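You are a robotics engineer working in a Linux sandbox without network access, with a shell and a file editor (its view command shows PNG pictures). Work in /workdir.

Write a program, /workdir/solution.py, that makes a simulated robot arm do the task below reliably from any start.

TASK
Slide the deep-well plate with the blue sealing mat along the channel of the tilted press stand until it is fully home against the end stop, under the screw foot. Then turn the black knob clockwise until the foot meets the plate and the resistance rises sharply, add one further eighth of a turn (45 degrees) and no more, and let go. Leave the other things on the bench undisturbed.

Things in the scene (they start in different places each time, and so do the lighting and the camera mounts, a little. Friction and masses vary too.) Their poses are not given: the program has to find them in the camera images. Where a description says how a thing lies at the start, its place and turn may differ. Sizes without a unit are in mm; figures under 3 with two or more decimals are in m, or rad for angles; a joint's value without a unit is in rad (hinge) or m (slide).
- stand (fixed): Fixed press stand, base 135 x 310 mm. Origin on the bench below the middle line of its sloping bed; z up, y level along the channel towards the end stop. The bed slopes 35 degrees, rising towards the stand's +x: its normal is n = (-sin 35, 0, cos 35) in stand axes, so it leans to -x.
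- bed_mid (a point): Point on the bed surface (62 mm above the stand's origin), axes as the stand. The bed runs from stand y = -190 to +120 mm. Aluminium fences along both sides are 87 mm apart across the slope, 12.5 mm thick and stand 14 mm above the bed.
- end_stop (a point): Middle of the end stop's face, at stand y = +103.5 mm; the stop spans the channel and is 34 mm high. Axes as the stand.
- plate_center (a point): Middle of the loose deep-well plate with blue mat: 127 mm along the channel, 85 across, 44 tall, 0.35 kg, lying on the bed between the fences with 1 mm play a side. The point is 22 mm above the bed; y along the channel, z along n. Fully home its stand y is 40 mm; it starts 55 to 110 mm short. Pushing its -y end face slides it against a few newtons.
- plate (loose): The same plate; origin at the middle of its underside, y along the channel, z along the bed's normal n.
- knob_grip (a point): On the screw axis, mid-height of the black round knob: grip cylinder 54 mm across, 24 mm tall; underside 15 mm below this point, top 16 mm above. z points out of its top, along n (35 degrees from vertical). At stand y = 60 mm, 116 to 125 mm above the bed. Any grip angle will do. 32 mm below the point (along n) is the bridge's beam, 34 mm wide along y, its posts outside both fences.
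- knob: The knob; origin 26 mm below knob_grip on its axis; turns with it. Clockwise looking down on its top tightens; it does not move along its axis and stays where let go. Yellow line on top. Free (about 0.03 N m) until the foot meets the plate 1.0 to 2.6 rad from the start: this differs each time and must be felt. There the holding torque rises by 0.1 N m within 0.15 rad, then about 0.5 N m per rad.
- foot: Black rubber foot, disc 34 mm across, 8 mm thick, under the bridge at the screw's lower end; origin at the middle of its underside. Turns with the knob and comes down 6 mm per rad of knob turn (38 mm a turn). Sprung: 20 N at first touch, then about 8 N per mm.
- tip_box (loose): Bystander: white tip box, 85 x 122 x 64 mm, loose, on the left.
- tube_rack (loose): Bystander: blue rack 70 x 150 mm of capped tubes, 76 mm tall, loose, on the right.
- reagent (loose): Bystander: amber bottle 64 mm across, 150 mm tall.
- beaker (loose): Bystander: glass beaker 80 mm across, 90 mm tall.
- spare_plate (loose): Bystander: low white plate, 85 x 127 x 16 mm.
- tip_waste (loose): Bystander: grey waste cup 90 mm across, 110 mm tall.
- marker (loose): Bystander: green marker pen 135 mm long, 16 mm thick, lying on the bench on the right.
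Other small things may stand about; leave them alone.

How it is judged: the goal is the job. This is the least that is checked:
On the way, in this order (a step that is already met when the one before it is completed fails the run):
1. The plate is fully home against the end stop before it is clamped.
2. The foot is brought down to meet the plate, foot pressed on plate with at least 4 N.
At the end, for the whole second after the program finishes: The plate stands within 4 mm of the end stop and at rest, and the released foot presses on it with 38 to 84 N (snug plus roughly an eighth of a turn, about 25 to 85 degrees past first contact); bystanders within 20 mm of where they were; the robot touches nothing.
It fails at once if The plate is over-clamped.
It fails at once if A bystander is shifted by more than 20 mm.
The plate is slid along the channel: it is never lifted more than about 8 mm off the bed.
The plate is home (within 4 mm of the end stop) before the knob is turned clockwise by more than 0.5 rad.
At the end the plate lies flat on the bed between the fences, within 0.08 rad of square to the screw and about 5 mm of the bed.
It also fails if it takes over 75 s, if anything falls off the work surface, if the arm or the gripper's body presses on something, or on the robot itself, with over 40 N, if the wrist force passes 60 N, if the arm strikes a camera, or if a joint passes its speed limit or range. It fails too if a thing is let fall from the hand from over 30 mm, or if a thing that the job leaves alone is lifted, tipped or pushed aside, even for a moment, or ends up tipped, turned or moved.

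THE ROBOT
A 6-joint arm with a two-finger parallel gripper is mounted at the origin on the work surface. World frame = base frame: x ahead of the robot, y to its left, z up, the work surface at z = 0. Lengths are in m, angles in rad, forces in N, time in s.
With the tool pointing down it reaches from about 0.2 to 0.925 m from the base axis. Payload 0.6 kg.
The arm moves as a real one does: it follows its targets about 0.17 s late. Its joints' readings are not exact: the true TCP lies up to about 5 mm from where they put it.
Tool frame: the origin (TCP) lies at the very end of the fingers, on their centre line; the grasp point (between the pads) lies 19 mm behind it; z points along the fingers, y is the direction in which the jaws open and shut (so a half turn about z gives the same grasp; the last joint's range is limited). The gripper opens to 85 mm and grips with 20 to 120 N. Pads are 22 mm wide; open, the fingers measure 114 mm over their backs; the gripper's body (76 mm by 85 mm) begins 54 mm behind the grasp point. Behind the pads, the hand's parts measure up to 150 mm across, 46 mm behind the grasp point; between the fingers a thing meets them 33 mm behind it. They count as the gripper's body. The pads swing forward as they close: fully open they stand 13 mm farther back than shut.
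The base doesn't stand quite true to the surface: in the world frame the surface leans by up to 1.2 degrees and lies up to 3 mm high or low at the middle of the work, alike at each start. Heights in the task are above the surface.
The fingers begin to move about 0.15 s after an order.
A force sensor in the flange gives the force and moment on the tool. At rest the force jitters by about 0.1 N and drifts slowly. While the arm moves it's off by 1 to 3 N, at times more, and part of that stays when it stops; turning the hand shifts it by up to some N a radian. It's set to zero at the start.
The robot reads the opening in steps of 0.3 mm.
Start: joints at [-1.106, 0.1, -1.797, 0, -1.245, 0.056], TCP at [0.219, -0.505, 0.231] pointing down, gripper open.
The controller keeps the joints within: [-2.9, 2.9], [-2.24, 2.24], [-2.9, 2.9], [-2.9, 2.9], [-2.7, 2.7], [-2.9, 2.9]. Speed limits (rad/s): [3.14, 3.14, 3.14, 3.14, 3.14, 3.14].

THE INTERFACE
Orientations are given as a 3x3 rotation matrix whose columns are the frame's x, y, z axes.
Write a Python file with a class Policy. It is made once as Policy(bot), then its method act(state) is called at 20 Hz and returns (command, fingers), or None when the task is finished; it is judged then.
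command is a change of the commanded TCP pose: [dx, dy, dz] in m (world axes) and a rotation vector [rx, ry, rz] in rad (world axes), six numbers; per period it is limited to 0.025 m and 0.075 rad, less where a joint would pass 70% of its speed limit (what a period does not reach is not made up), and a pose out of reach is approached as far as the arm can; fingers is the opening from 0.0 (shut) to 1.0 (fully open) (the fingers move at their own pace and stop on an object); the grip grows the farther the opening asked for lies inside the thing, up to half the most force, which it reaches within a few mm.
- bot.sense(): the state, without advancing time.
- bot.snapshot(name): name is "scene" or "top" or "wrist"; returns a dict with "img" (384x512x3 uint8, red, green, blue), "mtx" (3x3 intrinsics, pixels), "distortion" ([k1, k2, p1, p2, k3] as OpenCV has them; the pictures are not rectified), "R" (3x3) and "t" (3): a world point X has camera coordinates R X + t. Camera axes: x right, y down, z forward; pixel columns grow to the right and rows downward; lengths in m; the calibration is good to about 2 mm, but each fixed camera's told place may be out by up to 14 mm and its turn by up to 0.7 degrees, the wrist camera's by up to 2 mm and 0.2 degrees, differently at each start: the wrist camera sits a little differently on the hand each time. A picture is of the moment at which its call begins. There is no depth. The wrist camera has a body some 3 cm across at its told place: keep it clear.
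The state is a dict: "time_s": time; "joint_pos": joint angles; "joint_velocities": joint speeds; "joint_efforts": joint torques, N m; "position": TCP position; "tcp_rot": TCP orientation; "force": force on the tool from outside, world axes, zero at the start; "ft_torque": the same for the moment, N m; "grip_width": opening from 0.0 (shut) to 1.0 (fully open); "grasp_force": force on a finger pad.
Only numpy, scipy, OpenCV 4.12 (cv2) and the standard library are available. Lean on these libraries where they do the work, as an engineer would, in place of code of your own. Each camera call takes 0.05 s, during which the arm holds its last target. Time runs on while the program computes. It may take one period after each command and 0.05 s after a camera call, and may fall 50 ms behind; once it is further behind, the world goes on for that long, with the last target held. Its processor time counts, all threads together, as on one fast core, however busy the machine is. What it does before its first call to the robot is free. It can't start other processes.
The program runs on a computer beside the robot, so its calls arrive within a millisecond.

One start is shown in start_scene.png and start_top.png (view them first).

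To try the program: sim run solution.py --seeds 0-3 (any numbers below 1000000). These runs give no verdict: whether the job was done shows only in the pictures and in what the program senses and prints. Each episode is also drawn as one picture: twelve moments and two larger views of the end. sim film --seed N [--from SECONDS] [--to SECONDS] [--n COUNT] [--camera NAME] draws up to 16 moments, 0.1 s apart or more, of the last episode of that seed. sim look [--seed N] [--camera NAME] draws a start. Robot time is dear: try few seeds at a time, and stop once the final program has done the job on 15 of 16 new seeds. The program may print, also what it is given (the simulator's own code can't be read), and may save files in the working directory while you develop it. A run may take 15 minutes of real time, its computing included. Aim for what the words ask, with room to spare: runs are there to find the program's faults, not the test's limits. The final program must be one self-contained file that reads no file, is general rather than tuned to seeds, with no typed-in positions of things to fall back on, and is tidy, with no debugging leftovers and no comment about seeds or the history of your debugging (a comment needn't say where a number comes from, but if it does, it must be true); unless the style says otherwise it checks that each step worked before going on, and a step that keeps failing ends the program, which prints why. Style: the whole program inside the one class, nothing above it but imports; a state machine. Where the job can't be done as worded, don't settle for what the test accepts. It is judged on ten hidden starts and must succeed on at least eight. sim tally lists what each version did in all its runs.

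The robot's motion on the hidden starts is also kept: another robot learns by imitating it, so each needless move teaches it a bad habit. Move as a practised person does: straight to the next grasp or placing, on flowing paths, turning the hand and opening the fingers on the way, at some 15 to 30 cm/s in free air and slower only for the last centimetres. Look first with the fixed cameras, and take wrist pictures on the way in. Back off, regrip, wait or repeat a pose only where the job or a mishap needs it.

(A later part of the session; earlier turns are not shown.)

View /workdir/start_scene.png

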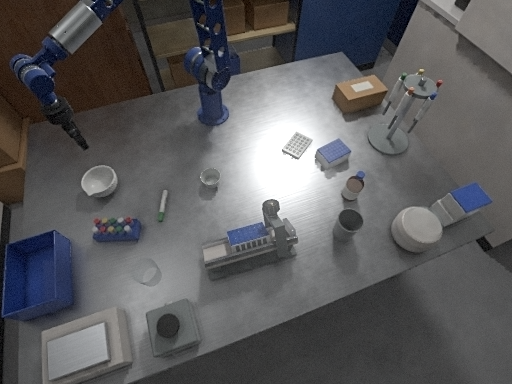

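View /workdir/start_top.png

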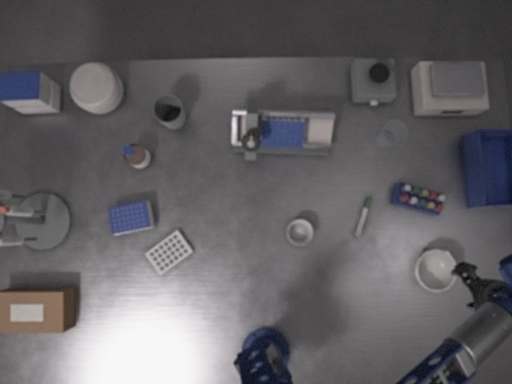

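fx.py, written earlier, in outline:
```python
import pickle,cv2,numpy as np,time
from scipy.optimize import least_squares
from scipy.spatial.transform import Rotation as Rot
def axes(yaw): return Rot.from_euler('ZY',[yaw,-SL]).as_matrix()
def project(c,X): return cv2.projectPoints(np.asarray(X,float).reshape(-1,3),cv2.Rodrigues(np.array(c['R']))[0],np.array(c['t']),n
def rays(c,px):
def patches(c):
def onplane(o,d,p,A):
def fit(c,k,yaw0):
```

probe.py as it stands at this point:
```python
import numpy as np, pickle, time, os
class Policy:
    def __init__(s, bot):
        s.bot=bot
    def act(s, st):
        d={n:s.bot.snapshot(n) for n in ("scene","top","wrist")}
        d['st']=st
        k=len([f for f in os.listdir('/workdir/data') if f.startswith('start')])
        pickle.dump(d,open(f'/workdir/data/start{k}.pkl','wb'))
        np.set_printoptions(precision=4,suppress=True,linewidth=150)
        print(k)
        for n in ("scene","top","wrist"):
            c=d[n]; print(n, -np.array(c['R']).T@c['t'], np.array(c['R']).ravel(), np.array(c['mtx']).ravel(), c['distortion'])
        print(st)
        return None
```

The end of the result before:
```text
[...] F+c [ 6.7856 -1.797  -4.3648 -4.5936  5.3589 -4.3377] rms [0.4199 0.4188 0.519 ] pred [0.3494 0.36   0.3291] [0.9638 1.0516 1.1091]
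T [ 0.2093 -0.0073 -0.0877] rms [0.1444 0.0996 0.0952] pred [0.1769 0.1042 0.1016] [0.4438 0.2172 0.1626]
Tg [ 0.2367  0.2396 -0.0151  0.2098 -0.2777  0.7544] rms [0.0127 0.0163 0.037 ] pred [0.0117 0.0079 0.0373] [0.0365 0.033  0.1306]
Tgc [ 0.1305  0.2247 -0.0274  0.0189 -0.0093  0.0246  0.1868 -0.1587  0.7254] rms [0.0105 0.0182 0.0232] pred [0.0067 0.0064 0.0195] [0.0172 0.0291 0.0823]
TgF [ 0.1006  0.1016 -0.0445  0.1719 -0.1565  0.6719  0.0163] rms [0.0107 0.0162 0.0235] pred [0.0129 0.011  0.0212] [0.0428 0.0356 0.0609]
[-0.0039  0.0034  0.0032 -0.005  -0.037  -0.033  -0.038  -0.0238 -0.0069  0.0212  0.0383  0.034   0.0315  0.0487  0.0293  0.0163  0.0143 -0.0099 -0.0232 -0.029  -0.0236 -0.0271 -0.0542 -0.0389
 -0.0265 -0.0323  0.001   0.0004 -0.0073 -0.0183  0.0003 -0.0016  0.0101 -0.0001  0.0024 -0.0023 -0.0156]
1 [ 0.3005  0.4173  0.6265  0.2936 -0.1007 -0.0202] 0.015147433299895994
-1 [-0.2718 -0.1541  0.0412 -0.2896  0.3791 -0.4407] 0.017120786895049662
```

```bash
cd /workdir; cat > ft.py <<'E'
import pickle,numpy as np,sys
from scipy.spatial.transform import Rotation as Rot
from scipy.optimize import least_squares
np.set_printoptions(precision=3,suppress=True,linewidth=200)
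def sk(v): return np.array([[0,-v[2],v[1]],[v[2],0,-v[0]],[-v[1],v[0],0]])
QQ=[];PP=[]
for nm in ('fly0','fly1'):
    L=pickle.load(open(f'data/{nm}.pkl','rb'))['log']
    R=np.array([s['tcp_rot'] for s in L]);F=np.array([s['force'] for s in L]);T=np.array([s['ft_torque'] for s in L]);t=np.array([s['time_s'] for s in L])
    Q=np.array([s['joint_pos'] for s in L]);P=np.array([s['position'] for s in L]);QQ+=[Q];PP+=[P]
    tr=t<7.1
    def fit(name,A,Y):
        x=np.linalg.lstsq(A.reshape(-1,A.shape[2]),Y.ravel(),rcond=None)[0]; e=np.einsum('ni,nij->nj',Y-A@x,R)
        x2=np.linalg.lstsq(A[tr].reshape(-1,A.shape[2]),Y[tr].ravel(),rcond=None)[0]; e2=np.einsum('ni,nij->nj',Y-A@x2,R)[~tr]
        print(name,x,'rms',e.std(0),'pred',e2.std(0),np.abs(e2).max(0)); return e
    I=np.tile(np.eye(3),(len(L),1,1)); g=np.array([0,0,-1.])
    gt=g@R
    M=np.concatenate([R*gt[:,None,k:k+1] for k in range(2)],2)
    e=fit('gen',np.concatenate([R,I,M],2),T)
    print(e[::6,2])
    G=-sk(g)@R
    b=np.linalg.lstsq((R-R[0]).reshape(-1,3),F.ravel(),rcond=None)[0]; Fm=(R-R[0])@b
    Lv=np.stack([np.cross(R[:,:,k],Fm) for k in range(3)],2)
    fit('TgFm',np.concatenate([R-R[0],G-G[0],Lv[:,:,2:]],2),T)
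    fit('TgFm3',np.concatenate([R-R[0],G-G[0],Lv],2),T)
    fit('TgFmc',np.concatenate([R,I,G,Lv[:,:,2:]],2),T)
    Tz=np.einsum('ni,ni->n',T,R[:,:,2]); print(np.c_[t,gt,Tz][::10])
Q=np.vstack(QQ);P=np.vstack(PP)
def fk(q,x,sg):
    R1=Rot.from_euler('z',q[:,0]);R2=R1*Rot.from_euler('y',q[:,1]);R3=R2*Rot.from_euler('y',-q[:,2]);R4=R3*Rot.from_euler('z',sg*q[:,3]);R5=R4*Rot.from_euler('y',-q[:,4]);R6=R5*Rot.from_euler('z',q[:,5])
    return np.array([0,0,x[0]])+R1.apply([x[4],x[6],0])+R2.apply([0,0,x[1]])+R3.apply([x[5],0,x[2]])+R4.apply([x[8],x[7],0])+R5.apply([x[9],0,x[3]]),R6
for sg in (1,-1):
    r=least_squares(lambda x:(fk(Q,x,sg)[0]-P).ravel(),[.2,.4,.4,.3,0,0,0,0,0,0]); print(sg,r.x,r.fun.std(), fk(Q,r.x,sg)[1][-1].as_matrix().T@R[-1])
E
python3 ft.py
```

```text
gen [ 0.194 -0.299  0.493 -0.356  0.083  0.478  0.585  0.6   -0.061 -0.616  0.586  0.191] rms [0.014 0.016 0.016] pred [0.034 0.01  0.334] [0.097 0.03  0.867]
[-0.015 -0.014 -0.021 -0.005 -0.007  0.    -0.001 -0.002 -0.006 -0.022 -0.014 -0.027 -0.018 -0.024 -0.023 -0.022 -0.001 -0.001  0.015  0.021  0.027  0.026  0.02   0.021  0.025  0.028  0.004  0.014
  0.016  0.001  0.006  0.008 -0.001 -0.009 -0.002 -0.005 -0.019]
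TgFm [ 0.035  0.029 -0.01   0.178  0.054  0.673  0.02 ] rms [0.017 0.015 0.01 ] pred [0.023 0.016 0.021] [0.073 0.037 0.053]
TgFm3 [-0.008 -0.001 -0.008 -0.018  0.003  0.657  0.003 -0.01   0.035] rms [0.016 0.014 0.007] pred [0.015 0.013 0.297] [0.044 0.04  0.772]
TgFmc [ 0.021  0.049  0.021 -0.169  0.039  0.029  0.181  0.053  0.645  0.022] rms [0.014 0.014 0.01 ] pred [0.02  0.013 0.031] [0.063 0.032 0.078]
[[ 0.     0.     0.     1.    -0.001]
 [ 0.6   -0.032  0.005  0.999 -0.008]
 [ 1.1   -0.16  -0.003  0.987 -0.013]
 [ 1.65  -0.334 -0.104  0.937 -0.079]
 [ 2.25  -0.414 -0.289  0.863 -0.134]
 [ 2.85  -0.377 -0.461  0.803 -0.174]
 [ 3.45  -0.301 -0.557  0.774 -0.178]
 [ 3.95  -0.28  -0.574  0.77  -0.18 ]
 [ 4.5   -0.28  -0.573  0.77  -0.188]
 [ 5.    -0.231 -0.571  0.788 -0.2  ]
 [ 5.55  -0.122 -0.571  0.812 -0.2  ]
 [ 6.1   -0.037 -0.572  0.819 -0.202]
 [ 6.65  -0.001 -0.574  0.819 -0.191]
 [ 7.2   -0.006 -0.574  0.819 -0.196]
 [ 7.7   -0.212 -0.533  0.819 -0.181]
 [ 8.2   -0.412 -0.399  0.819 -0.132]
 [ 8.7   -0.54  -0.193  0.819 -0.107]
 [ 9.2   -0.572  0.047  0.819 -0.062]
 [ 9.7   -0.502  0.278  0.819 -0.019]
 [10.2   -0.342  0.46   0.819 -0.004]
 [10.7   -0.122  0.56   0.819  0.008]
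 [11.2    0.112  0.56   0.821 -0.013]
 [11.7    0.146  0.55   0.822 -0.01 ]]
gen [-0.001  0.067 -0.26   0.026  0.032 -0.237 -0.252  0.649  0.146 -0.666 -0.236  0.181] rms [0.011 0.021 0.018] pred [0.033 0.018 0.455] [0.082 0.072 1.169]
[ 0.019  0.027  0.027  0.018 -0.016 -0.017 -0.029 -0.021 -0.011  0.013  0.028  0.023  0.021  0.038  0.019  0.008  0.009 -0.01  -0.017 -0.019 -0.012 -0.015 -0.043 -0.029 -0.019 -0.026  0.005  0.003
 -0.007 -0.019 -0.001 -0.003  0.009 -0.001  0.003  0.    -0.013]
TgFm [ 0.097  0.1   -0.049  0.171 -0.153  0.67   0.017] rms [0.011 0.017 0.024] pred [0.013 0.019 0.686] [0.05  0.042 1.676]
TgFm3 [-0.295 -0.044 -0.005  0.221  0.217  0.581  0.018 -0.017  0.038] rms [0.011 0.013 0.007] pred [0.01  0.013 0.371] [0.039 0.031 0.925]
TgFmc [ 0.102  0.151 -0.033 -0.025 -0.045 -0.008  0.176 -0.146  0.68   0.01 ] rms [0.01  0.018 0.02 ] pred [0.014 0.018 0.575] [0.052 0.042 1.404]
[[ 0.     0.     0.     1.    -0.004]
 [ 0.6   -0.034  0.013  0.999  0.005]
 [ 1.1   -0.175  0.029  0.984 -0.04 ]
 [ 1.65  -0.378 -0.065  0.924 -0.118]
 [ 2.25  -0.465 -0.271  0.843 -0.176]
 [ 2.85  -0.405 -0.463  0.788 -0.185]
 [ 3.45  -0.305 -0.559  0.771 -0.169]
 [ 3.95  -0.28  -0.574  0.77  -0.154]
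 [ 4.5   -0.28  -0.573  0.77  -0.169]
 [ 5.    -0.23  -0.573  0.786 -0.179]
 [ 5.55  -0.122 -0.572  0.811 -0.165]
 [ 6.1   -0.037 -0.573  0.819 -0.182]
 [ 6.65  -0.001 -0.575  0.818 -0.164]
 [ 7.2   -0.006 -0.573  0.819 -0.177]
 [ 7.7   -0.211 -0.533  0.819 -0.2  ]
 [ 8.2   -0.412 -0.399  0.819 -0.206]
 [ 8.7   -0.54  -0.193  0.819 -0.164]
 [ 9.2   -0.572  0.047  0.819 -0.123]
 [ 9.7   -0.502  0.278  0.819 -0.072]
 [10.2   -0.342  0.46   0.819 -0.017]
 [10.7   -0.122  0.56   0.819  0.032]
 [11.2    0.114  0.562  0.819  0.071]
 [11.7    0.146  0.554  0.819  0.073]]
1 [ 0.249  0.457  0.532  0.302  0.    -0.     0.011 -0.042 -0.     0.   ] 1.153607818702173e-16 [[-1. -0.  0.]
 [ 0. -1. -0.]
 [-0. -0.  1.]]
-1 [-0.252  0.075 -0.035 -0.107  0.466 -0.2   -0.058  0.038 -0.119 -0.009] 0.008819725077820108 [[-0.865 -0.471 -0.173]
 [ 0.426 -0.871  0.245]
 [-0.266  0.138  0.954]]
```

```bash
cd /workdir; cat > wm.py <<'E'
from fx import *
def matpts(c):
    f=cv2.GaussianBlur(c['img'].astype(np.float32),(0,0),1.0)
    b=f[...,2]-0.5*(f[...,0]+f[...,1]); b-=np.median(b[::4,::4])
    n,lab,st,_=cv2.connectedComponentsWithStats((b>18).astype(np.uint8))
    i=1+np.argmax(st[1:,4]); lv=np.median(b[lab==i])
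    k=max(cv2.findContours((b>lv/2).astype(np.uint8),cv2.RETR_EXTERNAL,cv2.CHAIN_APPROX_NONE)[0],key=cv2.contourArea)[:,0]
    k=k[(k>3).all(1)&(k<[508,380]).all(1)]
    return k[::4],lv
for nm in ('fly0','fly1'):
    d=pickle.load(open(f'data/{nm}.pkl','rb')); q=d['q']; print(q)
    P=d['pics'][4:]; obs=[rays(c,matpts(c)[0]) for c in P]; print([matpts(c)[1] for c in P])
    def res(x,obs,half=None):
        A=axes(x[3]) if len(x)<7 else axes(x[3])@Rot.from_rotvec([x[6],x[7],0]).as_matrix()
        h=x[4:6] if half is None else half
        return np.concatenate([(np.abs(onplane(o,dd,x[:3],A))-h).max(1) for o,dd in obs])
    for ex in ([],[0,0]):
        r=least_squares(res,[q[0],q[1],H,q[2],.042,.063]+ex,args=(obs,),loss='soft_l1',f_scale=0.0005); print(r.x,np.median(np.abs(r.fun)))
    for o,c in zip(obs,P):
        r2=least_squares(res,r.x[:4],args=([o],r.x[4:6]),loss='soft_l1',f_scale=0.0005); print('  ',c['st']['time_s'],(r2.x[:3]-r.x[:3])@axes(r.x[3])*1000,r2.x[3],np.median(np.abs(r2.fun)))
ims=[]
for nm in ('fly0','fly1'):
    d=pickle.load(open(f'data/{nm}.pkl','rb'))
    ims.append(np.hstack([cv2.resize(c['img'][0:240,160:380],None,fx=3,fy=3,interpolation=cv2.INTER_CUBIC) for c in d['pics'][-3:]]))
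cv2.imwrite('pics/m.png',np.vstack(ims)[...,::-1])
E
python3 wm.py
```

View /workdir/pics/m.png

```text
[ 0.5912  0.0339 -0.2153]
[np.float32(35.55768), np.float32(36.146423), np.float32(36.30497), np.float32(36.974586), np.float32(49.421974), np.float32(57.543373), np.float32(59.595284), np.float32(57.89823)]
[ 0.5991  0.0329  0.1008 -0.2043  0.0425  0.0629] 0.0008961736187885067
[ 0.5964  0.0328  0.1039 -0.2093  0.0419  0.0624  0.0715 -0.0414] 0.0009414650578681225
   2.8 [ 63.5347 -86.1778 219.7871] -0.22133164997706722 8.326672684688674e-17
   3.1 [ 1.5415 -0.7906 -1.7641] -0.22090023039824952 0.0001717797222894682
   3.4 [ 1.9639 -0.8212 -1.3196] -0.21903512189680868 0.00015101174306237503
   4.3 [ 2.3565 -0.8959 -1.1226] -0.22127598840571205 8.831695859348732e-05
   5.5 [0.9097 1.1907 0.1649] -0.2261336324471741 0.00021848768683195227
   5.95 [-0.5525  2.1119 -0.0986] -0.22509818196253562 0.0002978644130199777
   6.4 [-1.6694  1.6393 -1.8711] -0.22518969752202123 0.0005594309713053969
   7.1 [-1.9254  0.551  -3.6002] -0.21760781716146682 0.0007304336196179359
[0.5687 0.1067 0.208 ]
[np.float32(32.401688), np.float32(34.12088), np.float32(35.772537), np.float32(36.60627), np.float32(51.707054), np.float32(61.351852), np.float32(60.715454), np.float32(58.165733)]
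[0.5765 0.098  0.0995 0.1968 0.0429 0.0606] 0.0006489846495069951
[ 0.575   0.098   0.1008  0.1952  0.0427  0.0608  0.0327 -0.048 ] 0.0006292009351010763
   2.8 [ 0.1491  0.5943 -1.6165] 0.19778181795580843 0.00015461871912915773
   3.1 [ 0.3191 -0.0659 -1.3805] 0.19836774571415036 0.00021763503592948583
   3.4 [ 1.0023 -0.4233 -0.7425] 0.19266985782900628 0.00014197825315542117
   4.3 [ 1.2674 -0.4952 -0.568 ] 0.19123069543506485 0.00014093616423231647
   5.5 [ 1.0966 -0.2771 -1.3705] 0.1904093813732249 0.00036688775049426026
   5.95 [-0.1384  4.7627  6.3005] 0.17356171669151454 0.0006956293300400609
   6.4 [-1.1702  1.2102 -0.6447] 0.18511913624132748 0.00041439395489109576
   7.1 [-1.4567  0.0301 -2.0915] 0.19028466934646207 0.0006567203798081706
```

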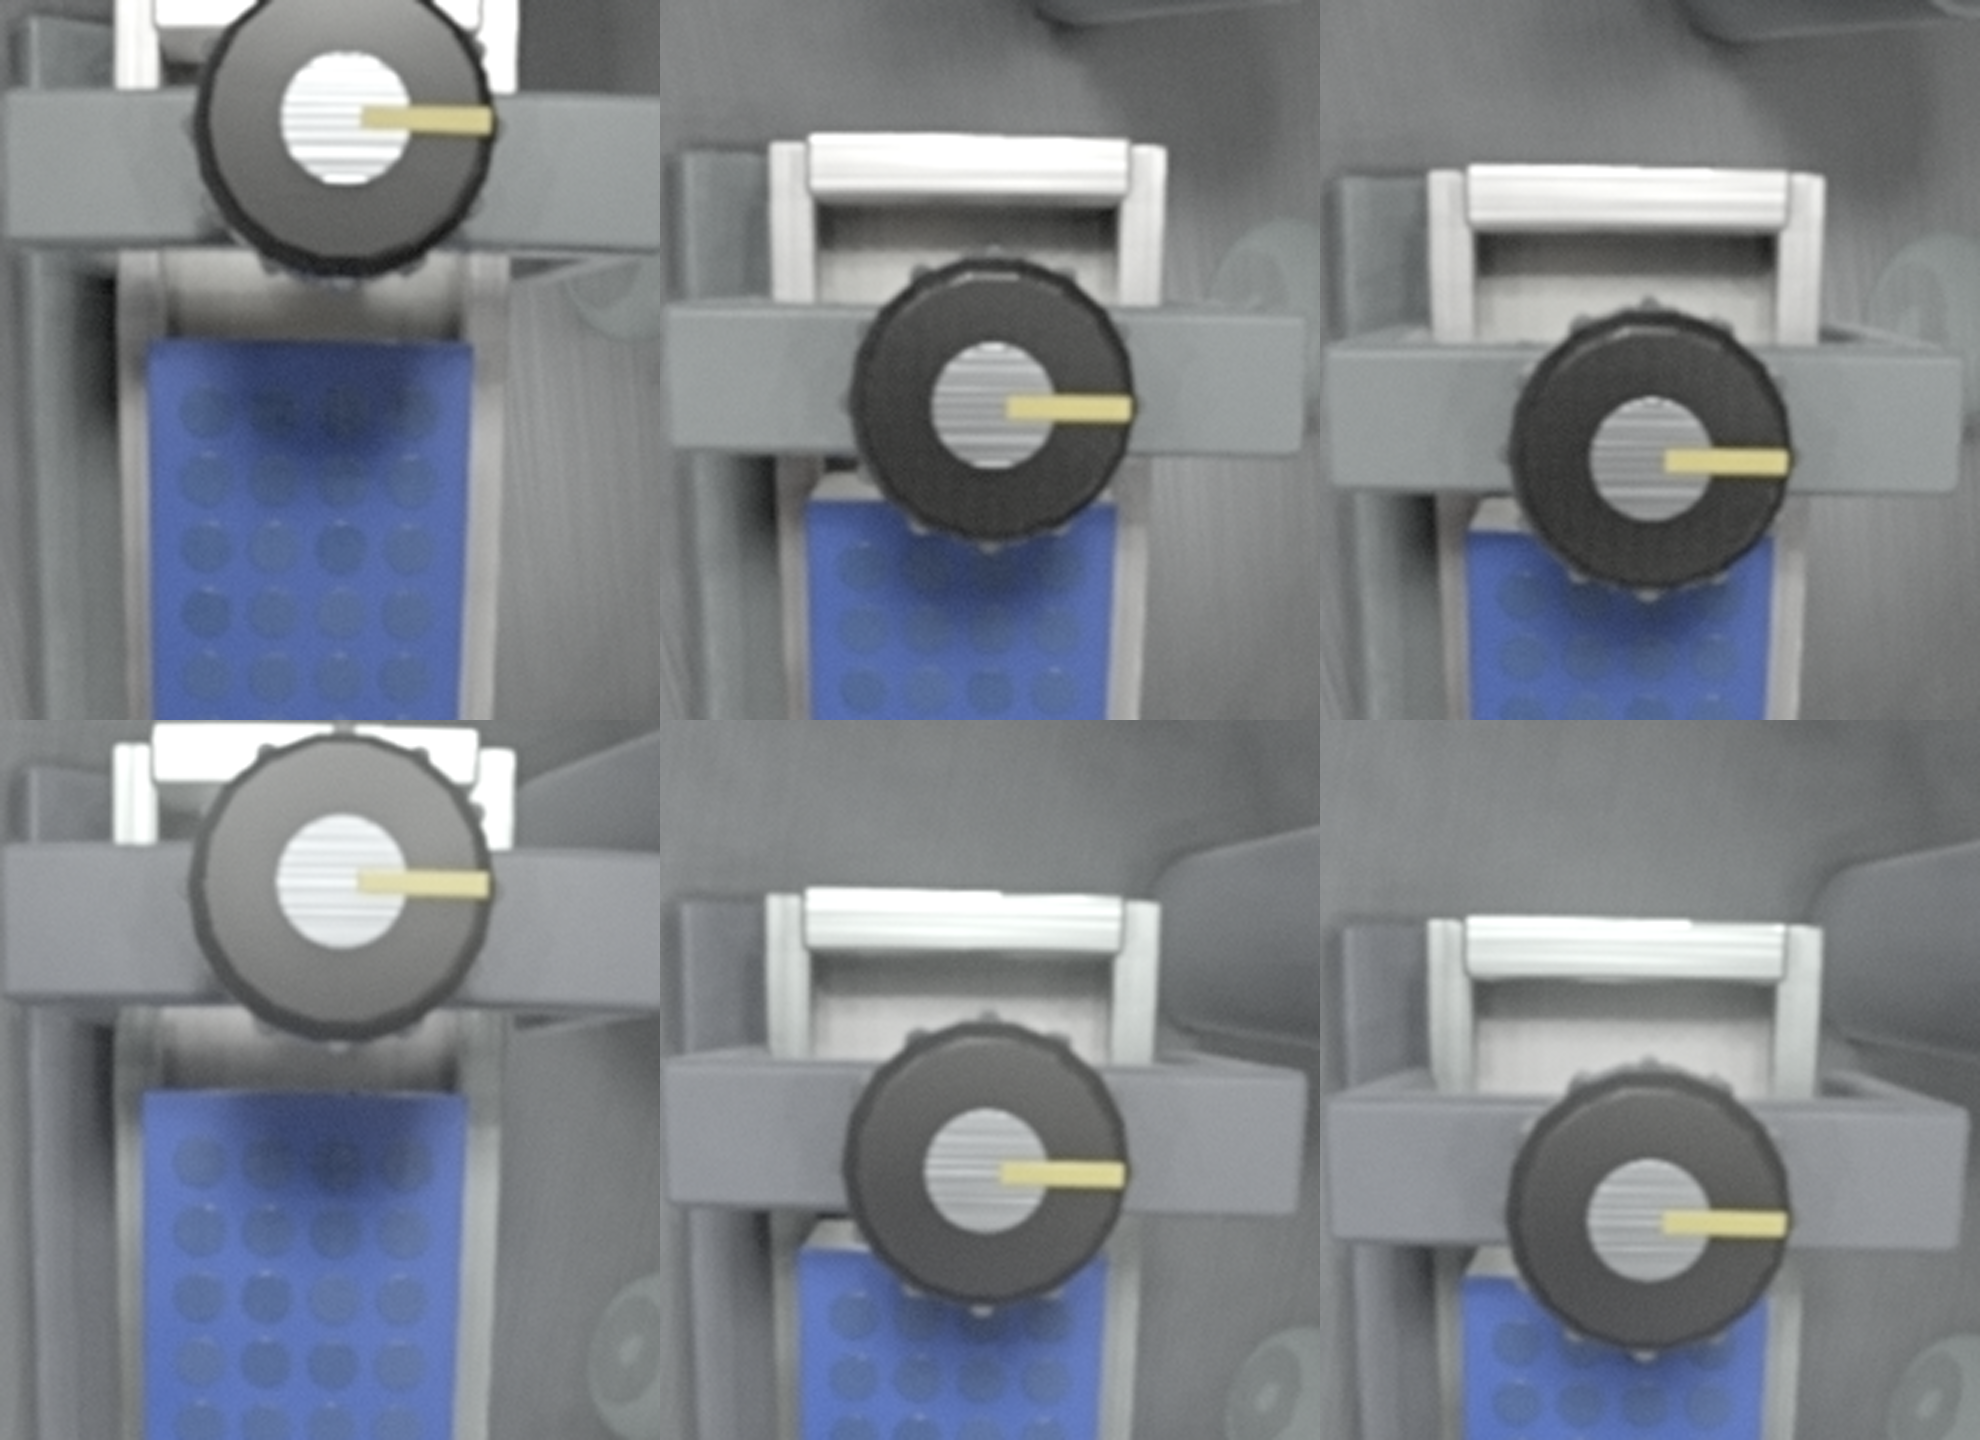

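```bash
cd /workdir; cat > solution.py <<'E'
import cv2
import numpy as np
from scipy.interpolate import BSpline
from scipy.optimize import least_squares
from scipy.spatial.transform import Rotation


class Policy:
    """Pushes the deep-well plate home, then screws the foot down on it by feel.

    States: look -> reach -> push -> to_knob -> grip -> turn -> release -> leave.

    Moves are planned in the bed frame: origin at bed_mid, x up the slope, y towards the
    end stop, z along the bed's normal. A frame is kept as world (x, y, z, yaw), and a hand
    pose as (x, y, z, roll, pitch, heading) in that frame. With no roll or pitch the fingers
    point straight at the bed; a falling heading is a clockwise turn.
    """

    DT = 0.05

    # Stand, plate and knob.
    SLOPE = np.radians(35)
    BED_HEIGHT = 0.062
    PLATE_TOP = 0.044
    PLATE_HALF = 0.0635
    MAT_HALF = np.array([0.042, 0.063])
    HOME_Y = 0.040
    START_Y = (-0.075, -0.010)
    KNOB = np.array([0.0, 0.060, 0.1205])
    KNOB_TOP = 0.016
    KNOB_WIDTH = 0.054
    HUB_RADIUS = 0.012

    # Arm and hand.
    POINT_DOWN = np.diag([1.0, -1.0, -1.0])
    WRIST_TO_TCP = 0.30
    LAST_JOINT_LIMIT = 2.85
    FULL_OPENING = 0.085
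    MAX_STEP, MAX_TWIST = 0.024, 0.072
    SPEED, ACCEL, TWIST_RATE = 0.26, 0.6, 1.3
    BUMP_FORCE = 20.0

    # Pushing: the hand leans back to keep the camera off the knob, and stands more upright
    # than the bed's normal to keep the wrist from straightening out.
    PUSH_ANGLES = np.radians([20, 25, 90])
    PUSH_HEIGHT = 0.022
    FINGER_LEAD = 0.010
    PUSH_SPEED, SEAT_SPEED = 0.07, 0.015
    SEAT_FORCE = 9.0
    HOME_TOLERANCE = 0.005

    # Turning.
    GRIP_DEPTH = 0.014
    TURN_RATE, TURN_ACCEL = 1.0, 3.0
    EXTRA_TURN = np.pi / 4
    MAX_FREE_TURN = 2.6
    MAX_TORQUE = 0.65
    GIVE = 0.0004

    def __init__(self, bot):
        self.bot = bot
        self.states = {"look": self.look, "reach": self.reach, "push": self.push,
                       "to_knob": self.to_knob, "grip": self.grip, "turn": self.turn,
                       "release": self.release, "leave": self.leave}
        self.mode, self.ticks = "look", 0
        self.failures = {}
        self.state = None
        self.target = None          # commanded TCP position and rotation, world frame
        self.estimate = None        # latest estimate of the bed frame
        self.frame = None           # the frame in use, which glides towards the estimate
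        self.pose = None            # commanded hand pose in that frame
        self.fingers = 1.0
        self.speed = 0.0
        self.path, self.photo_marks = [], []
        self.plate_y = None
        self.mat_views, self.knob_rays = [], []
        self.plate_short = None
        self.free_air = []          # (rotation, force) readings with nothing touched
        self.sensor_model = np.zeros((2, 3))
        self.grip_rotation = None
        self.turned = 0.0
        self.felt = []              # (angle turned, resisting torque)
        self.touch_angle = None

    # ------------------------------------------------------------------ state machine

    def act(self, state):
        self.state = state
        if self.target is None:
            self.target = (np.array(state["position"]), np.array(state["tcp_rot"]))
        self.ticks += 1
        self.states[self.mode]()
        if self.mode == "end":
            return None
        return self.command(), self.fingers

    def enter(self, mode):
        self.mode, self.ticks = mode, 0

    def may_retry(self, reason):
        """Counts a failure; the third of a kind ends the program."""
        self.failures[reason] = self.failures.get(reason, 0) + 1
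        if self.failures[reason] < 3:
            print(f"Trying again: {reason}.")
            return True
        self.give_up(reason)
        return False

    def give_up(self, reason):
        print(f"Giving up: {reason}.")
        if self.mode in ("grip", "turn"):
            self.start_release()
        else:
            self.enter("end")

    def look(self):
        found = self.find_plate(self.bot.snapshot("top"), self.bot.snapshot("scene"))
        if found is None:
            self.may_retry("the fixed cameras do not show the plate on its stand")
            return
        mat, self.plate_y = found
        self.estimate = self.shifted(mat, [0, -self.plate_y, -self.PLATE_TOP])
        self.start_reach()

    def start_reach(self):
        """Swings in over the open end of the channel, to arrive behind the plate moving."""
        self.adopt_estimate()
        goal = np.array([0, self.pushing_y(self.plate_y) - 0.012, self.PUSH_HEIGHT])
        self.plan([goal + [-0.04, -0.10, 0.17], goal + [0, -0.035, 0.012], goal],
                  self.PUSH_ANGLES, end_speed=0.04, turn_share=0.8)
        self.photo_marks = [0.13, 0.085, 0.045]
        self.mat_views = []
        self.fingers = 0.0
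        self.enter("reach")

    def reach(self):
        if self.photo_due():
            mat = self.refine_mat(self.bot.snapshot("wrist"))
            if mat is not None:
                self.estimate = self.shifted(mat, [0, -self.plate_y, -self.PLATE_TOP])
            elif not self.photo_marks and not self.mat_views:
                if self.may_retry("the wrist camera does not show the plate"):
                    self.photo_marks = [np.inf]
                return
        if not self.follow_path():
            self.calibrate_force()
            self.speed = 0.04
            self.enter("push")

    def push(self):
        """Slides the plate, slows near the end stop and stops when the stop is felt."""
        to_go = self.pushing_y(self.HOME_Y) - self.pose[1]
        resistance = -self.contact_force()[1]
        if resistance > self.SEAT_FORCE:
            reached = self.local(self.state["position"])[1]
            print(f"Plate stopped after {1000 * (reached - self.pushing_y(self.plate_y)):.0f} mm.")
            self.estimate = self.shifted(self.frame, [0, reached - self.pushing_y(self.HOME_Y), 0])
            self.plate_y = self.HOME_Y
            self.pose[1] = reached
            self.target = self.world_pose()
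            self.start_to_knob()
        elif to_go < -0.025:
            self.give_up("the end stop was not felt")
        else:
            braking = np.sqrt(self.SEAT_SPEED ** 2 + 0.4 * max(to_go - 0.005, 0))
            self.speed = min(self.speed + 0.15 * self.DT, self.PUSH_SPEED, braking)
            self.pose[1] += self.speed * self.DT

    def start_to_knob(self):
        """Arcs up off the plate, over the knob and down its axis."""
        self.adopt_estimate()
        here, goal = self.pose[:3], self.KNOB - [0, 0, self.GRIP_DEPTH]
        self.plan([here + [0, -0.015, 0.015], [0, here[1] - 0.015, 0.17], goal + [0, 0, 0.085],
                   goal + [0, 0, 0.03], goal], [0, 0, self.grip_heading()], turn_share=0.75)
        self.photo_marks = [0.105, 0.06, 0.03]
        self.mat_views, self.knob_rays, self.plate_short = [], [], None
        self.enter("to_knob")

    def to_knob(self):
        if self.pose[2] > self.PLATE_TOP + 0.01:
            self.fingers = 1.0
        if self.photo_due() and not self.inspect(self.bot.snapshot("wrist")):
            return
        if self.follow_path():
            return
        if np.linalg.norm(self.state["position"] - self.target[0]) < 0.003:
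            self.calibrate_force()
            self.fingers = (self.KNOB_WIDTH - 0.012) / self.FULL_OPENING
            self.enter("grip")
        elif self.ticks > 120:
            self.give_up("the hand did not arrive at the knob")

    def inspect(self, cam):
        """Locates the knob and checks that the plate is home; False if the hand must not go on."""
        knob = self.refine_knob(cam)
        if knob is not None and self.plate_short is None:
            mat = self.refine_mat(cam)
            if mat is not None:
                gap = (knob - mat[:3]) @ self.axes(mat[3])[:, 1]
                self.plate_short = gap - (self.KNOB[1] - self.HOME_Y)
                print(f"Plate seen {1000 * self.plate_short:.1f} mm short of home.")
        if knob is not None:
            self.estimate = self.shifted(np.r_[knob, self.estimate[3]], -self.KNOB)
        if self.plate_short is None and not self.photo_marks:
            if self.may_retry("the wrist camera does not show the knob and the plate"):
                self.photo_marks = [np.inf]
            return False
        if self.plate_short is not None and self.plate_short > self.HOME_TOLERANCE:
            if self.may_retry("the plate is not home"):
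                self.plate_y = self.HOME_Y - self.plate_short
                self.start_reach()
            return False
        return True

    def grip(self):
        self.give_way()
        width = self.state["grip_width"] * self.FULL_OPENING
        if self.state["grasp_force"] > 20 and abs(width - self.KNOB_WIDTH) < 0.006:
            self.grip_rotation = np.array(self.state["tcp_rot"])
            self.speed = 0.0
            self.enter("turn")
        elif self.ticks > 40:
            self.give_up("the fingers did not close on the knob")

    def turn(self):
        """Turns clockwise, feels for the foot's touch and ends an eighth of a turn past it."""
        self.give_way()
        rotation = np.array(self.state["tcp_rot"])
        lag = Rotation.from_matrix(rotation.T @ self.target[1]).as_rotvec()[2]
        angle = self.turned - lag
        self.felt.append((angle, -self.state["ft_torque"] @ rotation[:, 2]))
        rise = self.feel_touch()
        if self.touch_angle is None:
            to_go = self.MAX_FREE_TURN + self.EXTRA_TURN - self.turned
        else:
            to_go = self.touch_angle + self.EXTRA_TURN - self.turned

        if rise > self.MAX_TORQUE:
            self.give_up("the knob is too stiff")
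        elif self.state["joint_pos"][5] > self.LAST_JOINT_LIMIT:
            self.give_up("the wrist has run out of travel")
        elif to_go > 0.005:
            self.speed = min(self.speed + self.TURN_ACCEL * self.DT, self.TURN_RATE,
                             np.sqrt(self.TURN_ACCEL * to_go), to_go / self.DT)
            self.turned += self.speed * self.DT
            self.pose[5] -= self.speed * self.DT
        elif lag < 0.015:
            if self.touch_angle is None:
                self.give_up("the foot was not felt to meet the plate")
                return
            print(f"Foot met the plate at {self.touch_angle:.2f} rad; turned "
                  f"{np.degrees(angle - self.touch_angle):.0f} degrees more, to {rise:.2f} N m.")
            self.start_release()
        elif self.ticks > 200:
            self.give_up("the knob does not turn")

    def start_release(self):
        self.fingers = 1.0
        self.enter("release")

    def release(self):
        if self.state["grip_width"] * self.FULL_OPENING > self.KNOB_WIDTH + 0.010:
            self.plan([self.pose[:3] + [0, 0, 0.065]], self.pose[3:])
            self.enter("leave")
        elif self.ticks > 40:
            self.give_up("the fingers did not open")

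    def leave(self):
        if not self.follow_path():
            self.enter("end")

    # ------------------------------------------------------------------ frames and motion

    def axes(self, yaw):
        return Rotation.from_euler("ZY", [yaw, -self.SLOPE]).as_matrix()

    def shifted(self, frame, offset):
        return np.r_[frame[:3] + self.axes(frame[3]) @ offset, frame[3]]

    def local(self, point):
        return (point - self.frame[:3]) @ self.axes(self.frame[3])

    def world_pose(self):
        axes = self.axes(self.frame[3])
        hand = Rotation.from_euler("YXZ", self.pose[3:]).as_matrix() @ self.POINT_DOWN
        return self.frame[:3] + axes @ self.pose[:3], axes @ hand

    def adopt_estimate(self):
        """Switches to the estimated frame at once, leaving the hand where it is."""
        self.frame = self.estimate.copy()
        hand = self.axes(self.frame[3]).T @ self.target[1] @ self.POINT_DOWN
        self.pose = np.r_[self.local(self.target[0]), Rotation.from_matrix(hand).as_euler("YXZ")]

    def pushing_y(self, plate_y):
        """The TCP's y when the fingers touch a plate centred at plate_y."""
        return plate_y - self.PLATE_HALF - self.FINGER_LEAD

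    def grip_heading(self):
        """The heading at the knob that winds the last joint about a quarter turn back."""
        axes, joints = self.axes(self.frame[3]), self.state["joint_pos"]
        now = self.state["position"] - self.WRIST_TO_TCP * np.array(self.state["tcp_rot"])[:, 2]
        then = self.frame[:3] + axes @ (self.KNOB + [0, 0, self.WRIST_TO_TCP])
        azimuth = joints[0] + np.arctan2(then[1], then[0]) - np.arctan2(now[1], now[0])
        forearm = Rotation.from_euler("ZY", [azimuth, joints[1] - joints[2]]).apply([0, 0, 1]) @ axes
        return np.arctan2(forearm[1], forearm[0]) + np.pi / 2

    def plan(self, controls, angles, end_speed=0.0, turn_share=1.0):
        """Lays out (pose, distance left) per period along a spline through control points."""
        points = np.vstack([self.pose[:3], *controls])
        degree = min(3, len(points) - 1)
        knots = np.r_[[0] * degree, np.linspace(0, 1, len(points) - degree + 1), [1] * degree]
        curve = BSpline(knots, points, degree)(np.linspace(0, 1, 300))
        steps = np.linalg.norm(np.diff(curve, axis=0), axis=1)
        along = np.r_[0, np.cumsum(steps)]
        middle = along[1:] - steps / 2
        speed = np.minimum(np.sqrt(2 * self.ACCEL * middle),
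                           np.sqrt(end_speed ** 2 + 0.5 * self.ACCEL * (along[-1] - middle)))
        swing = np.asarray(angles) - self.pose[3:]
        for top_speed in np.linspace(self.SPEED, 0.05, 22):
            times = np.r_[0, np.cumsum(steps / np.minimum(speed, top_speed))]
            if np.linalg.norm(swing) < 0.8 * self.TWIST_RATE * turn_share * times[-1]:
                break
        clock = np.linspace(0, times[-1], int(np.ceil(times[-1] / self.DT)) + 1)[1:]
        rate = np.interp(clock / (turn_share * times[-1]), [0, 0.2, 0.8, 1], [0, 1, 1, 0])
        poses = np.column_stack([np.interp(clock, times, c) for c in curve.T]
                                + [self.pose[3:] + np.outer(np.cumsum(rate) / rate.sum(), swing)])
        self.path = list(zip(poses, along[-1] - np.interp(clock, times, along)))

    def follow_path(self):
        """Takes the next step through free air; False once the path is used up."""
        self.free_air.append((np.array(self.state["tcp_rot"]), np.array(self.state["force"])))
        recent = self.free_air[max(len(self.free_air) - min(self.ticks, 6), 0)][1]
        if self.ticks > 12 and np.linalg.norm(self.state["force"] - recent) > self.BUMP_FORCE:
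            self.give_up("the hand ran into something")
            return True
        if not self.path:
            return False
        self.pose = self.path.pop(0)[0]
        return bool(self.path)

    def photo_due(self):
        if self.photo_marks and (not self.path or self.path[0][1] < self.photo_marks[0]):
            self.photo_marks.pop(0)
            return True
        return False

    def command(self):
        """The step from the last commanded TCP pose towards the wanted one."""
        if self.pose is None:
            return np.zeros(6)
        self.frame += 0.25 * (self.estimate - self.frame)
        position, rotation = self.world_pose()
        move = position - self.target[0]
        twist = Rotation.from_matrix(rotation @ self.target[1].T).as_rotvec()
        scale = max(1, np.linalg.norm(move) / self.MAX_STEP, np.linalg.norm(twist) / self.MAX_TWIST)
        move, twist = move / scale, twist / scale
        self.target = (self.target[0] + move,
                       Rotation.from_rotvec(twist).as_matrix() @ self.target[1])
        return np.r_[move, twist]

    # ------------------------------------------------------------------ touch

    def calibrate_force(self):
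        """Fits the sensor's offset as a part that turns with the hand plus one that does not."""
        rotations, forces = map(np.array, zip(*self.free_air))
        turning = np.linalg.lstsq((rotations - rotations[0]).reshape(-1, 3),
                                  (forces - forces[0]).ravel(), rcond=None)[0]
        self.sensor_model = turning, (forces[-4:] - rotations[-4:] @ turning).mean(axis=0)

    def contact_force(self):
        """The force on the hand in bed axes."""
        turning, fixed = self.sensor_model
        force = self.state["force"] - self.state["tcp_rot"] @ turning - fixed
        return force @ self.axes(self.frame[3])

    def give_way(self):
        """Lets the hand drift with the force on it, so that it stays centred on the screw."""
        self.pose[:3] += np.clip(self.GIVE * self.contact_force(), -0.01, 0.01) * self.DT

    @staticmethod
    def clamp_torque(past_touch):
        return np.interp(past_touch, [0, 0.15, 2.15], [0, 0.1, 1.1])

    def feel_touch(self):
        """Fits the clamp's torque curve on a drifting baseline to the latest stretch of turn.

        Updates touch_angle once the rise is beyond doubt, and returns the torque's rise.
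        """
        angle, torque = np.array(self.felt).T
        latest = angle[-1]
        if latest < 0.6:
            return torque[-1] - torque[0]
        centre = latest - 0.3 if self.touch_angle is None else self.touch_angle
        keep = (angle > max(0.15, centre - 0.8))
        angle, torque = angle[keep], torque[keep]
        fits = []
        for touch in np.arange(max(0.5, centre - 0.3), min(latest, centre + 0.3), 0.01):
            terms = np.c_[np.ones_like(angle), angle, self.clamp_torque(angle - touch)]
            weights = np.linalg.lstsq(terms, torque, rcond=None)[0]
            rise = weights[2] * terms[-1, 2]
            fits.append((np.sum((terms @ weights - torque) ** 2), touch, weights[2], rise))
        _, touch, steepness, rise = min(fits)
        if rise > 0.15 and steepness > 0.55 and latest - touch < 0.55:
            self.touch_angle = touch
        return rise

    # ------------------------------------------------------------------ sight

    @staticmethod
    def rays(cam, pixels):
        """The camera's place and the world directions through the pixels."""
        flat = cv2.undistortPoints(np.asarray(pixels, float).reshape(-1, 1, 2),
                                   cam["mtx"], np.asarray(cam["distortion"]))[:, 0]
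        return -cam["R"].T @ cam["t"], np.c_[flat, np.ones(len(flat))] @ cam["R"]

    @staticmethod
    def project(cam, points):
        return cv2.projectPoints(np.reshape(points, (-1, 3)), cv2.Rodrigues(cam["R"])[0], cam["t"],
                                 cam["mtx"], np.asarray(cam["distortion"]))[0][:, 0]

    def on_plane(self, view, frame):
        """Where the rays meet the frame's xy plane."""
        axes = self.axes(frame[3])
        eye, directions = (view[0] - frame[:3]) @ axes, view[1] @ axes
        return eye[:2] - directions[:, :2] * (eye[2] / directions[:, 2:])

    def outline_error(self, view, mat):
        """How far outside the mat's outline each ray passes."""
        return (np.abs(self.on_plane(view, mat)) - self.MAT_HALF).max(axis=1)

    @staticmethod
    def blue_outlines(image, min_area, max_area):
        """Edge pixels of each blue patch, taken at half the patch's own blueness."""
        red, green, blue = cv2.split(cv2.GaussianBlur(image.astype(np.float32), (0, 0), 0.9))
        blueness = blue - (red + green) / 2
        blueness -= np.percentile(blueness[::4, ::4], 35)
        count, labels, stats, _ = cv2.connectedComponentsWithStats((blueness > 15).astype(np.uint8))
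        for label in range(1, count):
            x, y, width, height, area = stats[label]
            if not min_area < area < max_area:
                continue
            box = np.s_[max(y - 4, 0):y + height + 4, max(x - 4, 0):x + width + 4]
            level = np.median(blueness[box][labels[box] == label])
            patch = cv2.resize(blueness[box], None, fx=2, fy=2) > 0.55 * level
            contours = cv2.findContours(patch.astype(np.uint8), cv2.RETR_EXTERNAL,
                                        cv2.CHAIN_APPROX_NONE)[0]
            edge = (max(contours, key=cv2.contourArea)[:, 0] - 0.5) / 2 + [box[1].start, box[0].start]
            edge = edge[((edge > 3) & (edge < np.array(image.shape[1::-1]) - 4)).all(axis=1)]
            if len(edge) > 40:
                yield edge[::max(1, len(edge) // 80)]

    def mat_candidates(self, cam):
        """(pose, misfit) of each blue patch, read as a mat on a bed that leans to the robot."""
        height = self.BED_HEIGHT + self.PLATE_TOP * np.cos(self.SLOPE)
        for edge in self.blue_outlines(cam["img"], 150, 2500):
            view = eye, directions = self.rays(cam, edge)
            flat = eye[:2] + directions[:, :2] * (height - eye[2]) / directions[:, 2:]
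            centre, sides, degrees = cv2.minAreaRect(flat.astype(np.float32))
            if not 0.09 < max(sides) < 0.17:
                continue
            yaw = np.radians(degrees + 90 * (sides[0] > sides[1]))
            if np.dot(centre, [np.cos(yaw), np.sin(yaw)]) < 0:
                yaw -= np.pi
            fit = least_squares(lambda p: self.outline_error(view, np.r_[p[:2], height, p[2]]),
                                [*centre, yaw], x_scale=[1, 1, 15], max_nfev=8)
            yield np.r_[fit.x[:2], height, fit.x[2]], np.sqrt(np.mean(fit.fun ** 2))

    def knob_contrast(self, cam, mat, plate_ys):
        """For each supposed plate_y, how much darker than its surround the knob's place is."""
        grey = np.log(cv2.cvtColor(cam["img"], cv2.COLOR_RGB2GRAY).astype(np.float32) + 10)
        offsets = self.KNOB + [0, 0, 0.004 - self.PLATE_TOP] - np.outer(plate_ys, [0, 1, 0])
        centres = mat[:3] + offsets @ self.axes(mat[3]).T
        turn = np.linspace(0, 2 * np.pi, 24, endpoint=False)
        circle = np.c_[np.cos(turn), np.sin(turn)] @ cam["R"][:2]
        means = []
        for radius in (0.034, 0.020):
            pixels = self.project(cam, centres[:, None] + radius * circle).astype(np.float32)
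            means.append(cv2.remap(grey, pixels.reshape(len(centres), -1, 2), None, cv2.INTER_LINEAR,
                                   borderMode=cv2.BORDER_REPLICATE).mean(axis=1))
        return means[0] - means[1]

    def find_plate(self, top, scene):
        """The mat's pose and the plate's y on the bed, from the two fixed cameras, or None."""
        plate_ys = np.arange(*self.START_Y, 0.001)
        from_scene = list(self.mat_candidates(scene))
        best, best_score = None, 0.0
        for first, first_misfit in self.mat_candidates(top):
            for second, second_misfit in from_scene:
                if np.linalg.norm(first[:2] - second[:2]) > 0.07 or abs(first[3] - second[3]) > 0.25:
                    continue
                contrast = (self.knob_contrast(top, first, plate_ys)
                            + self.knob_contrast(scene, second, plate_ys))
                score = contrast.max() - 40 * (first_misfit + second_misfit)
                if score > best_score:
                    best, best_score = ((first + second) / 2, plate_ys[contrast.argmax()]), score
        return best

    def refine_mat(self, cam):
        """The mat's pose from its rear half in this and earlier wrist pictures, or None."""
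        guess = self.shifted(self.estimate, [0, self.plate_y, self.PLATE_TOP])
        for edge in self.blue_outlines(cam["img"], 2500, np.inf):
            eye, directions = self.rays(cam, edge)
            spots = self.on_plane((eye, directions), guess)
            rear = spots[:, 1] < spots[:, 1].min() + 0.055
            if np.abs(spots[rear, 0]).max() > 0.08 or np.ptp(spots[rear, 0]) < 0.065:
                continue
            views = self.mat_views + [(eye, directions[rear])]
            start = self.shifted(guess, [(spots[rear, 0].min() + spots[rear, 0].max()) / 2,
                                         spots[:, 1].min() + self.MAT_HALF[1], 0])

            def misfit(mat):
                return np.concatenate([self.outline_error(view, mat) for view in views]
                                      + [(mat - guess) * [0.01, 0.01, 0.05, 0.005]])

            fit = least_squares(misfit, start, x_scale=[1, 1, 1, 15], loss="soft_l1",
                                f_scale=0.0005, max_nfev=12)
            if np.median(np.abs(fit.fun)) < 0.001 and np.abs(fit.x - guess)[2] < 0.015:
                self.mat_views = views
                return fit.x
        return None

    def refine_knob(self, cam):
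        """The knob's grip point from its bright hub in this and earlier wrist pictures, or None."""
        pixel, reach, half = 0.0005, 90, 32
        axes = self.axes(self.estimate[3])
        top = self.estimate[:3] + axes @ (self.KNOB + [0, 0, self.KNOB_TOP])
        to_world = np.c_[pixel * axes[:, :2], top - reach * pixel * axes[:, :2].sum(axis=1)]
        to_camera = cam["R"] @ to_world + np.outer(cam["t"], [0, 0, 1])
        maps = cv2.initUndistortRectifyMap(cam["mtx"], np.asarray(cam["distortion"]),
                                           np.linalg.inv(to_camera), np.eye(3),
                                           (2 * reach + 1,) * 2, cv2.CV_32FC1)
        grey = np.log(cv2.cvtColor(cam["img"], cv2.COLOR_RGB2GRAY).astype(np.float32) + 10)
        flat = cv2.remap(grey, *maps, cv2.INTER_LINEAR, borderMode=cv2.BORDER_REPLICATE)
        radius = np.hypot(*np.mgrid[-half:half + 1, -half:half + 1])
        hub = np.clip((self.HUB_RADIUS / pixel - radius) / 2, -1, 1).astype(np.float32)
        _, score, _, corner = cv2.minMaxLoc(cv2.matchTemplate(flat, hub, cv2.TM_CCOEFF_NORMED))
        if score < 0.65:
            return None
        eye = -cam["R"].T @ cam["t"]
        direction = to_world @ [corner[0] + half, corner[1] + half, 1] - eye
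        self.knob_rays.append((eye, direction / np.linalg.norm(direction)))
        # The point nearest all rays, held loosely to the expected height.
        rows = [np.eye(3) - np.outer(d, d) for _, d in self.knob_rays] + [0.1 * axes[:, 2:].T]
        anchors = [e for e, _ in self.knob_rays] + [top]
        centre = np.linalg.lstsq(np.vstack(rows),
                                 np.concatenate([r @ a for r, a in zip(rows, anchors)]), rcond=None)[0]
        return centre - self.KNOB_TOP * axes[:, 2]
E
cat > t_fixed.py <<'E'
import pickle,numpy as np,time,glob
from solution import Policy
np.set_printoptions(precision=4,suppress=True,linewidth=170)
P=Policy(None)
for k in range(len(glob.glob('data/start*'))):
    d=pickle.load(open(f'data/start{k}.pkl','rb'))
    t=time.process_time(); r=P.find_plate(d['top'],d['scene']); t=time.process_time()-t
    ys=np.arange(*P.START_Y,0.001); s=''
    for a,ea in P.mat_candidates(d['top']):
        for b,eb in P.mat_candidates(d['scene']):
            if np.linalg.norm(a[:2]-b[:2])<0.07 and abs(a[3]-b[3])<0.25:
                ca,cb=P.knob_contrast(d['top'],a,ys),P.knob_contrast(d['scene'],b,ys)
                s+=' | y%.2f e %.1f %.1f c %.2f %.2f ys %.0f %.0f sc %.2f'%(a[1],ea*1e3,eb*1e3,ca.max(),cb.max(),ys[ca.argmax()]*1e3,ys[cb.argmax()]*1e3,(ca+cb).max()-40*(ea+eb))
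    print(k,r[0],round(r[1],3),'%.2f'%t,s)
print(type(d['top']['R']),type(d['top']['t']),type(d['top']['mtx']),type(d['top']['distortion']))
E
python3 t_fixed.py
```

```text
0 [ 0.5912  0.0339  0.098  -0.2125] -0.045 0.21  | y0.03 e 1.9 6.7 c 0.48 0.66 ys -43 -45 sc 0.79
1 [0.5685 0.107  0.098  0.2068] -0.044 0.21  | y0.12 e 1.7 2.4 c 0.33 1.11 ys -39 -46 sc 1.22
2 [ 0.6448 -0.1054  0.098  -0.2046] -0.055 0.23  | y0.39 e 5.3 8.9 c -0.00 0.09 ys -75 -75 sc -0.48 | y-0.11 e 1.7 2.5 c 0.54 0.73 ys -55 -55 sc 1.10 | y-0.43 e 12.6 21.6 c 0.00 0.00 ys -75 -74 sc -1.36
3 [ 0.6701 -0.0841  0.098   0.0198] -0.03 0.18  | y-0.09 e 2.9 2.4 c 0.38 0.69 ys -31 -30 sc 0.85
4 [ 0.6    -0.0883  0.098  -0.1915] -0.024 0.21  | y-0.09 e 2.6 3.8 c 0.26 0.65 ys -24 -21 sc 0.65
5 [ 0.5888  0.0477  0.098  -0.094 ] -0.069 0.19  | y0.05 e 1.7 4.6 c 0.45 0.79 ys -68 -69 sc 0.98
6 [ 0.5564  0.0196  0.098  -0.0498] -0.031 0.20  | y0.02 e 1.4 2.9 c 0.27 0.66 ys -33 -31 sc 0.74
7 [ 0.6294  0.037   0.098  -0.1222] -0.027 0.20  | y0.03 e 1.6 3.6 c 0.39 0.38 ys -28 -24 sc 0.53 | y-0.42 e 18.0 23.1 c 0.07 0.12 ys -75 -18 sc -1.54
8 [ 0.5941 -0.0052  0.098   0.118 ] -0.064 0.19  | y-0.01 e 1.3 2.1 c 0.42 0.43 ys -65 -64 sc 0.71
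9 [ 0.5824 -0.066   0.098   0.0961] -0.066 0.20  | y-0.07 e 2.3 3.4 c 0.59 1.04 ys -68 -72 sc 1.35 | y-0.45 e 18.3 22.1 c -0.01 0.02 ys -75 -49 sc -1.62
<class 'numpy.ndarray'> <class 'numpy.ndarray'> <class 'numpy.ndarray'> <class 'numpy.ndarray'>
```

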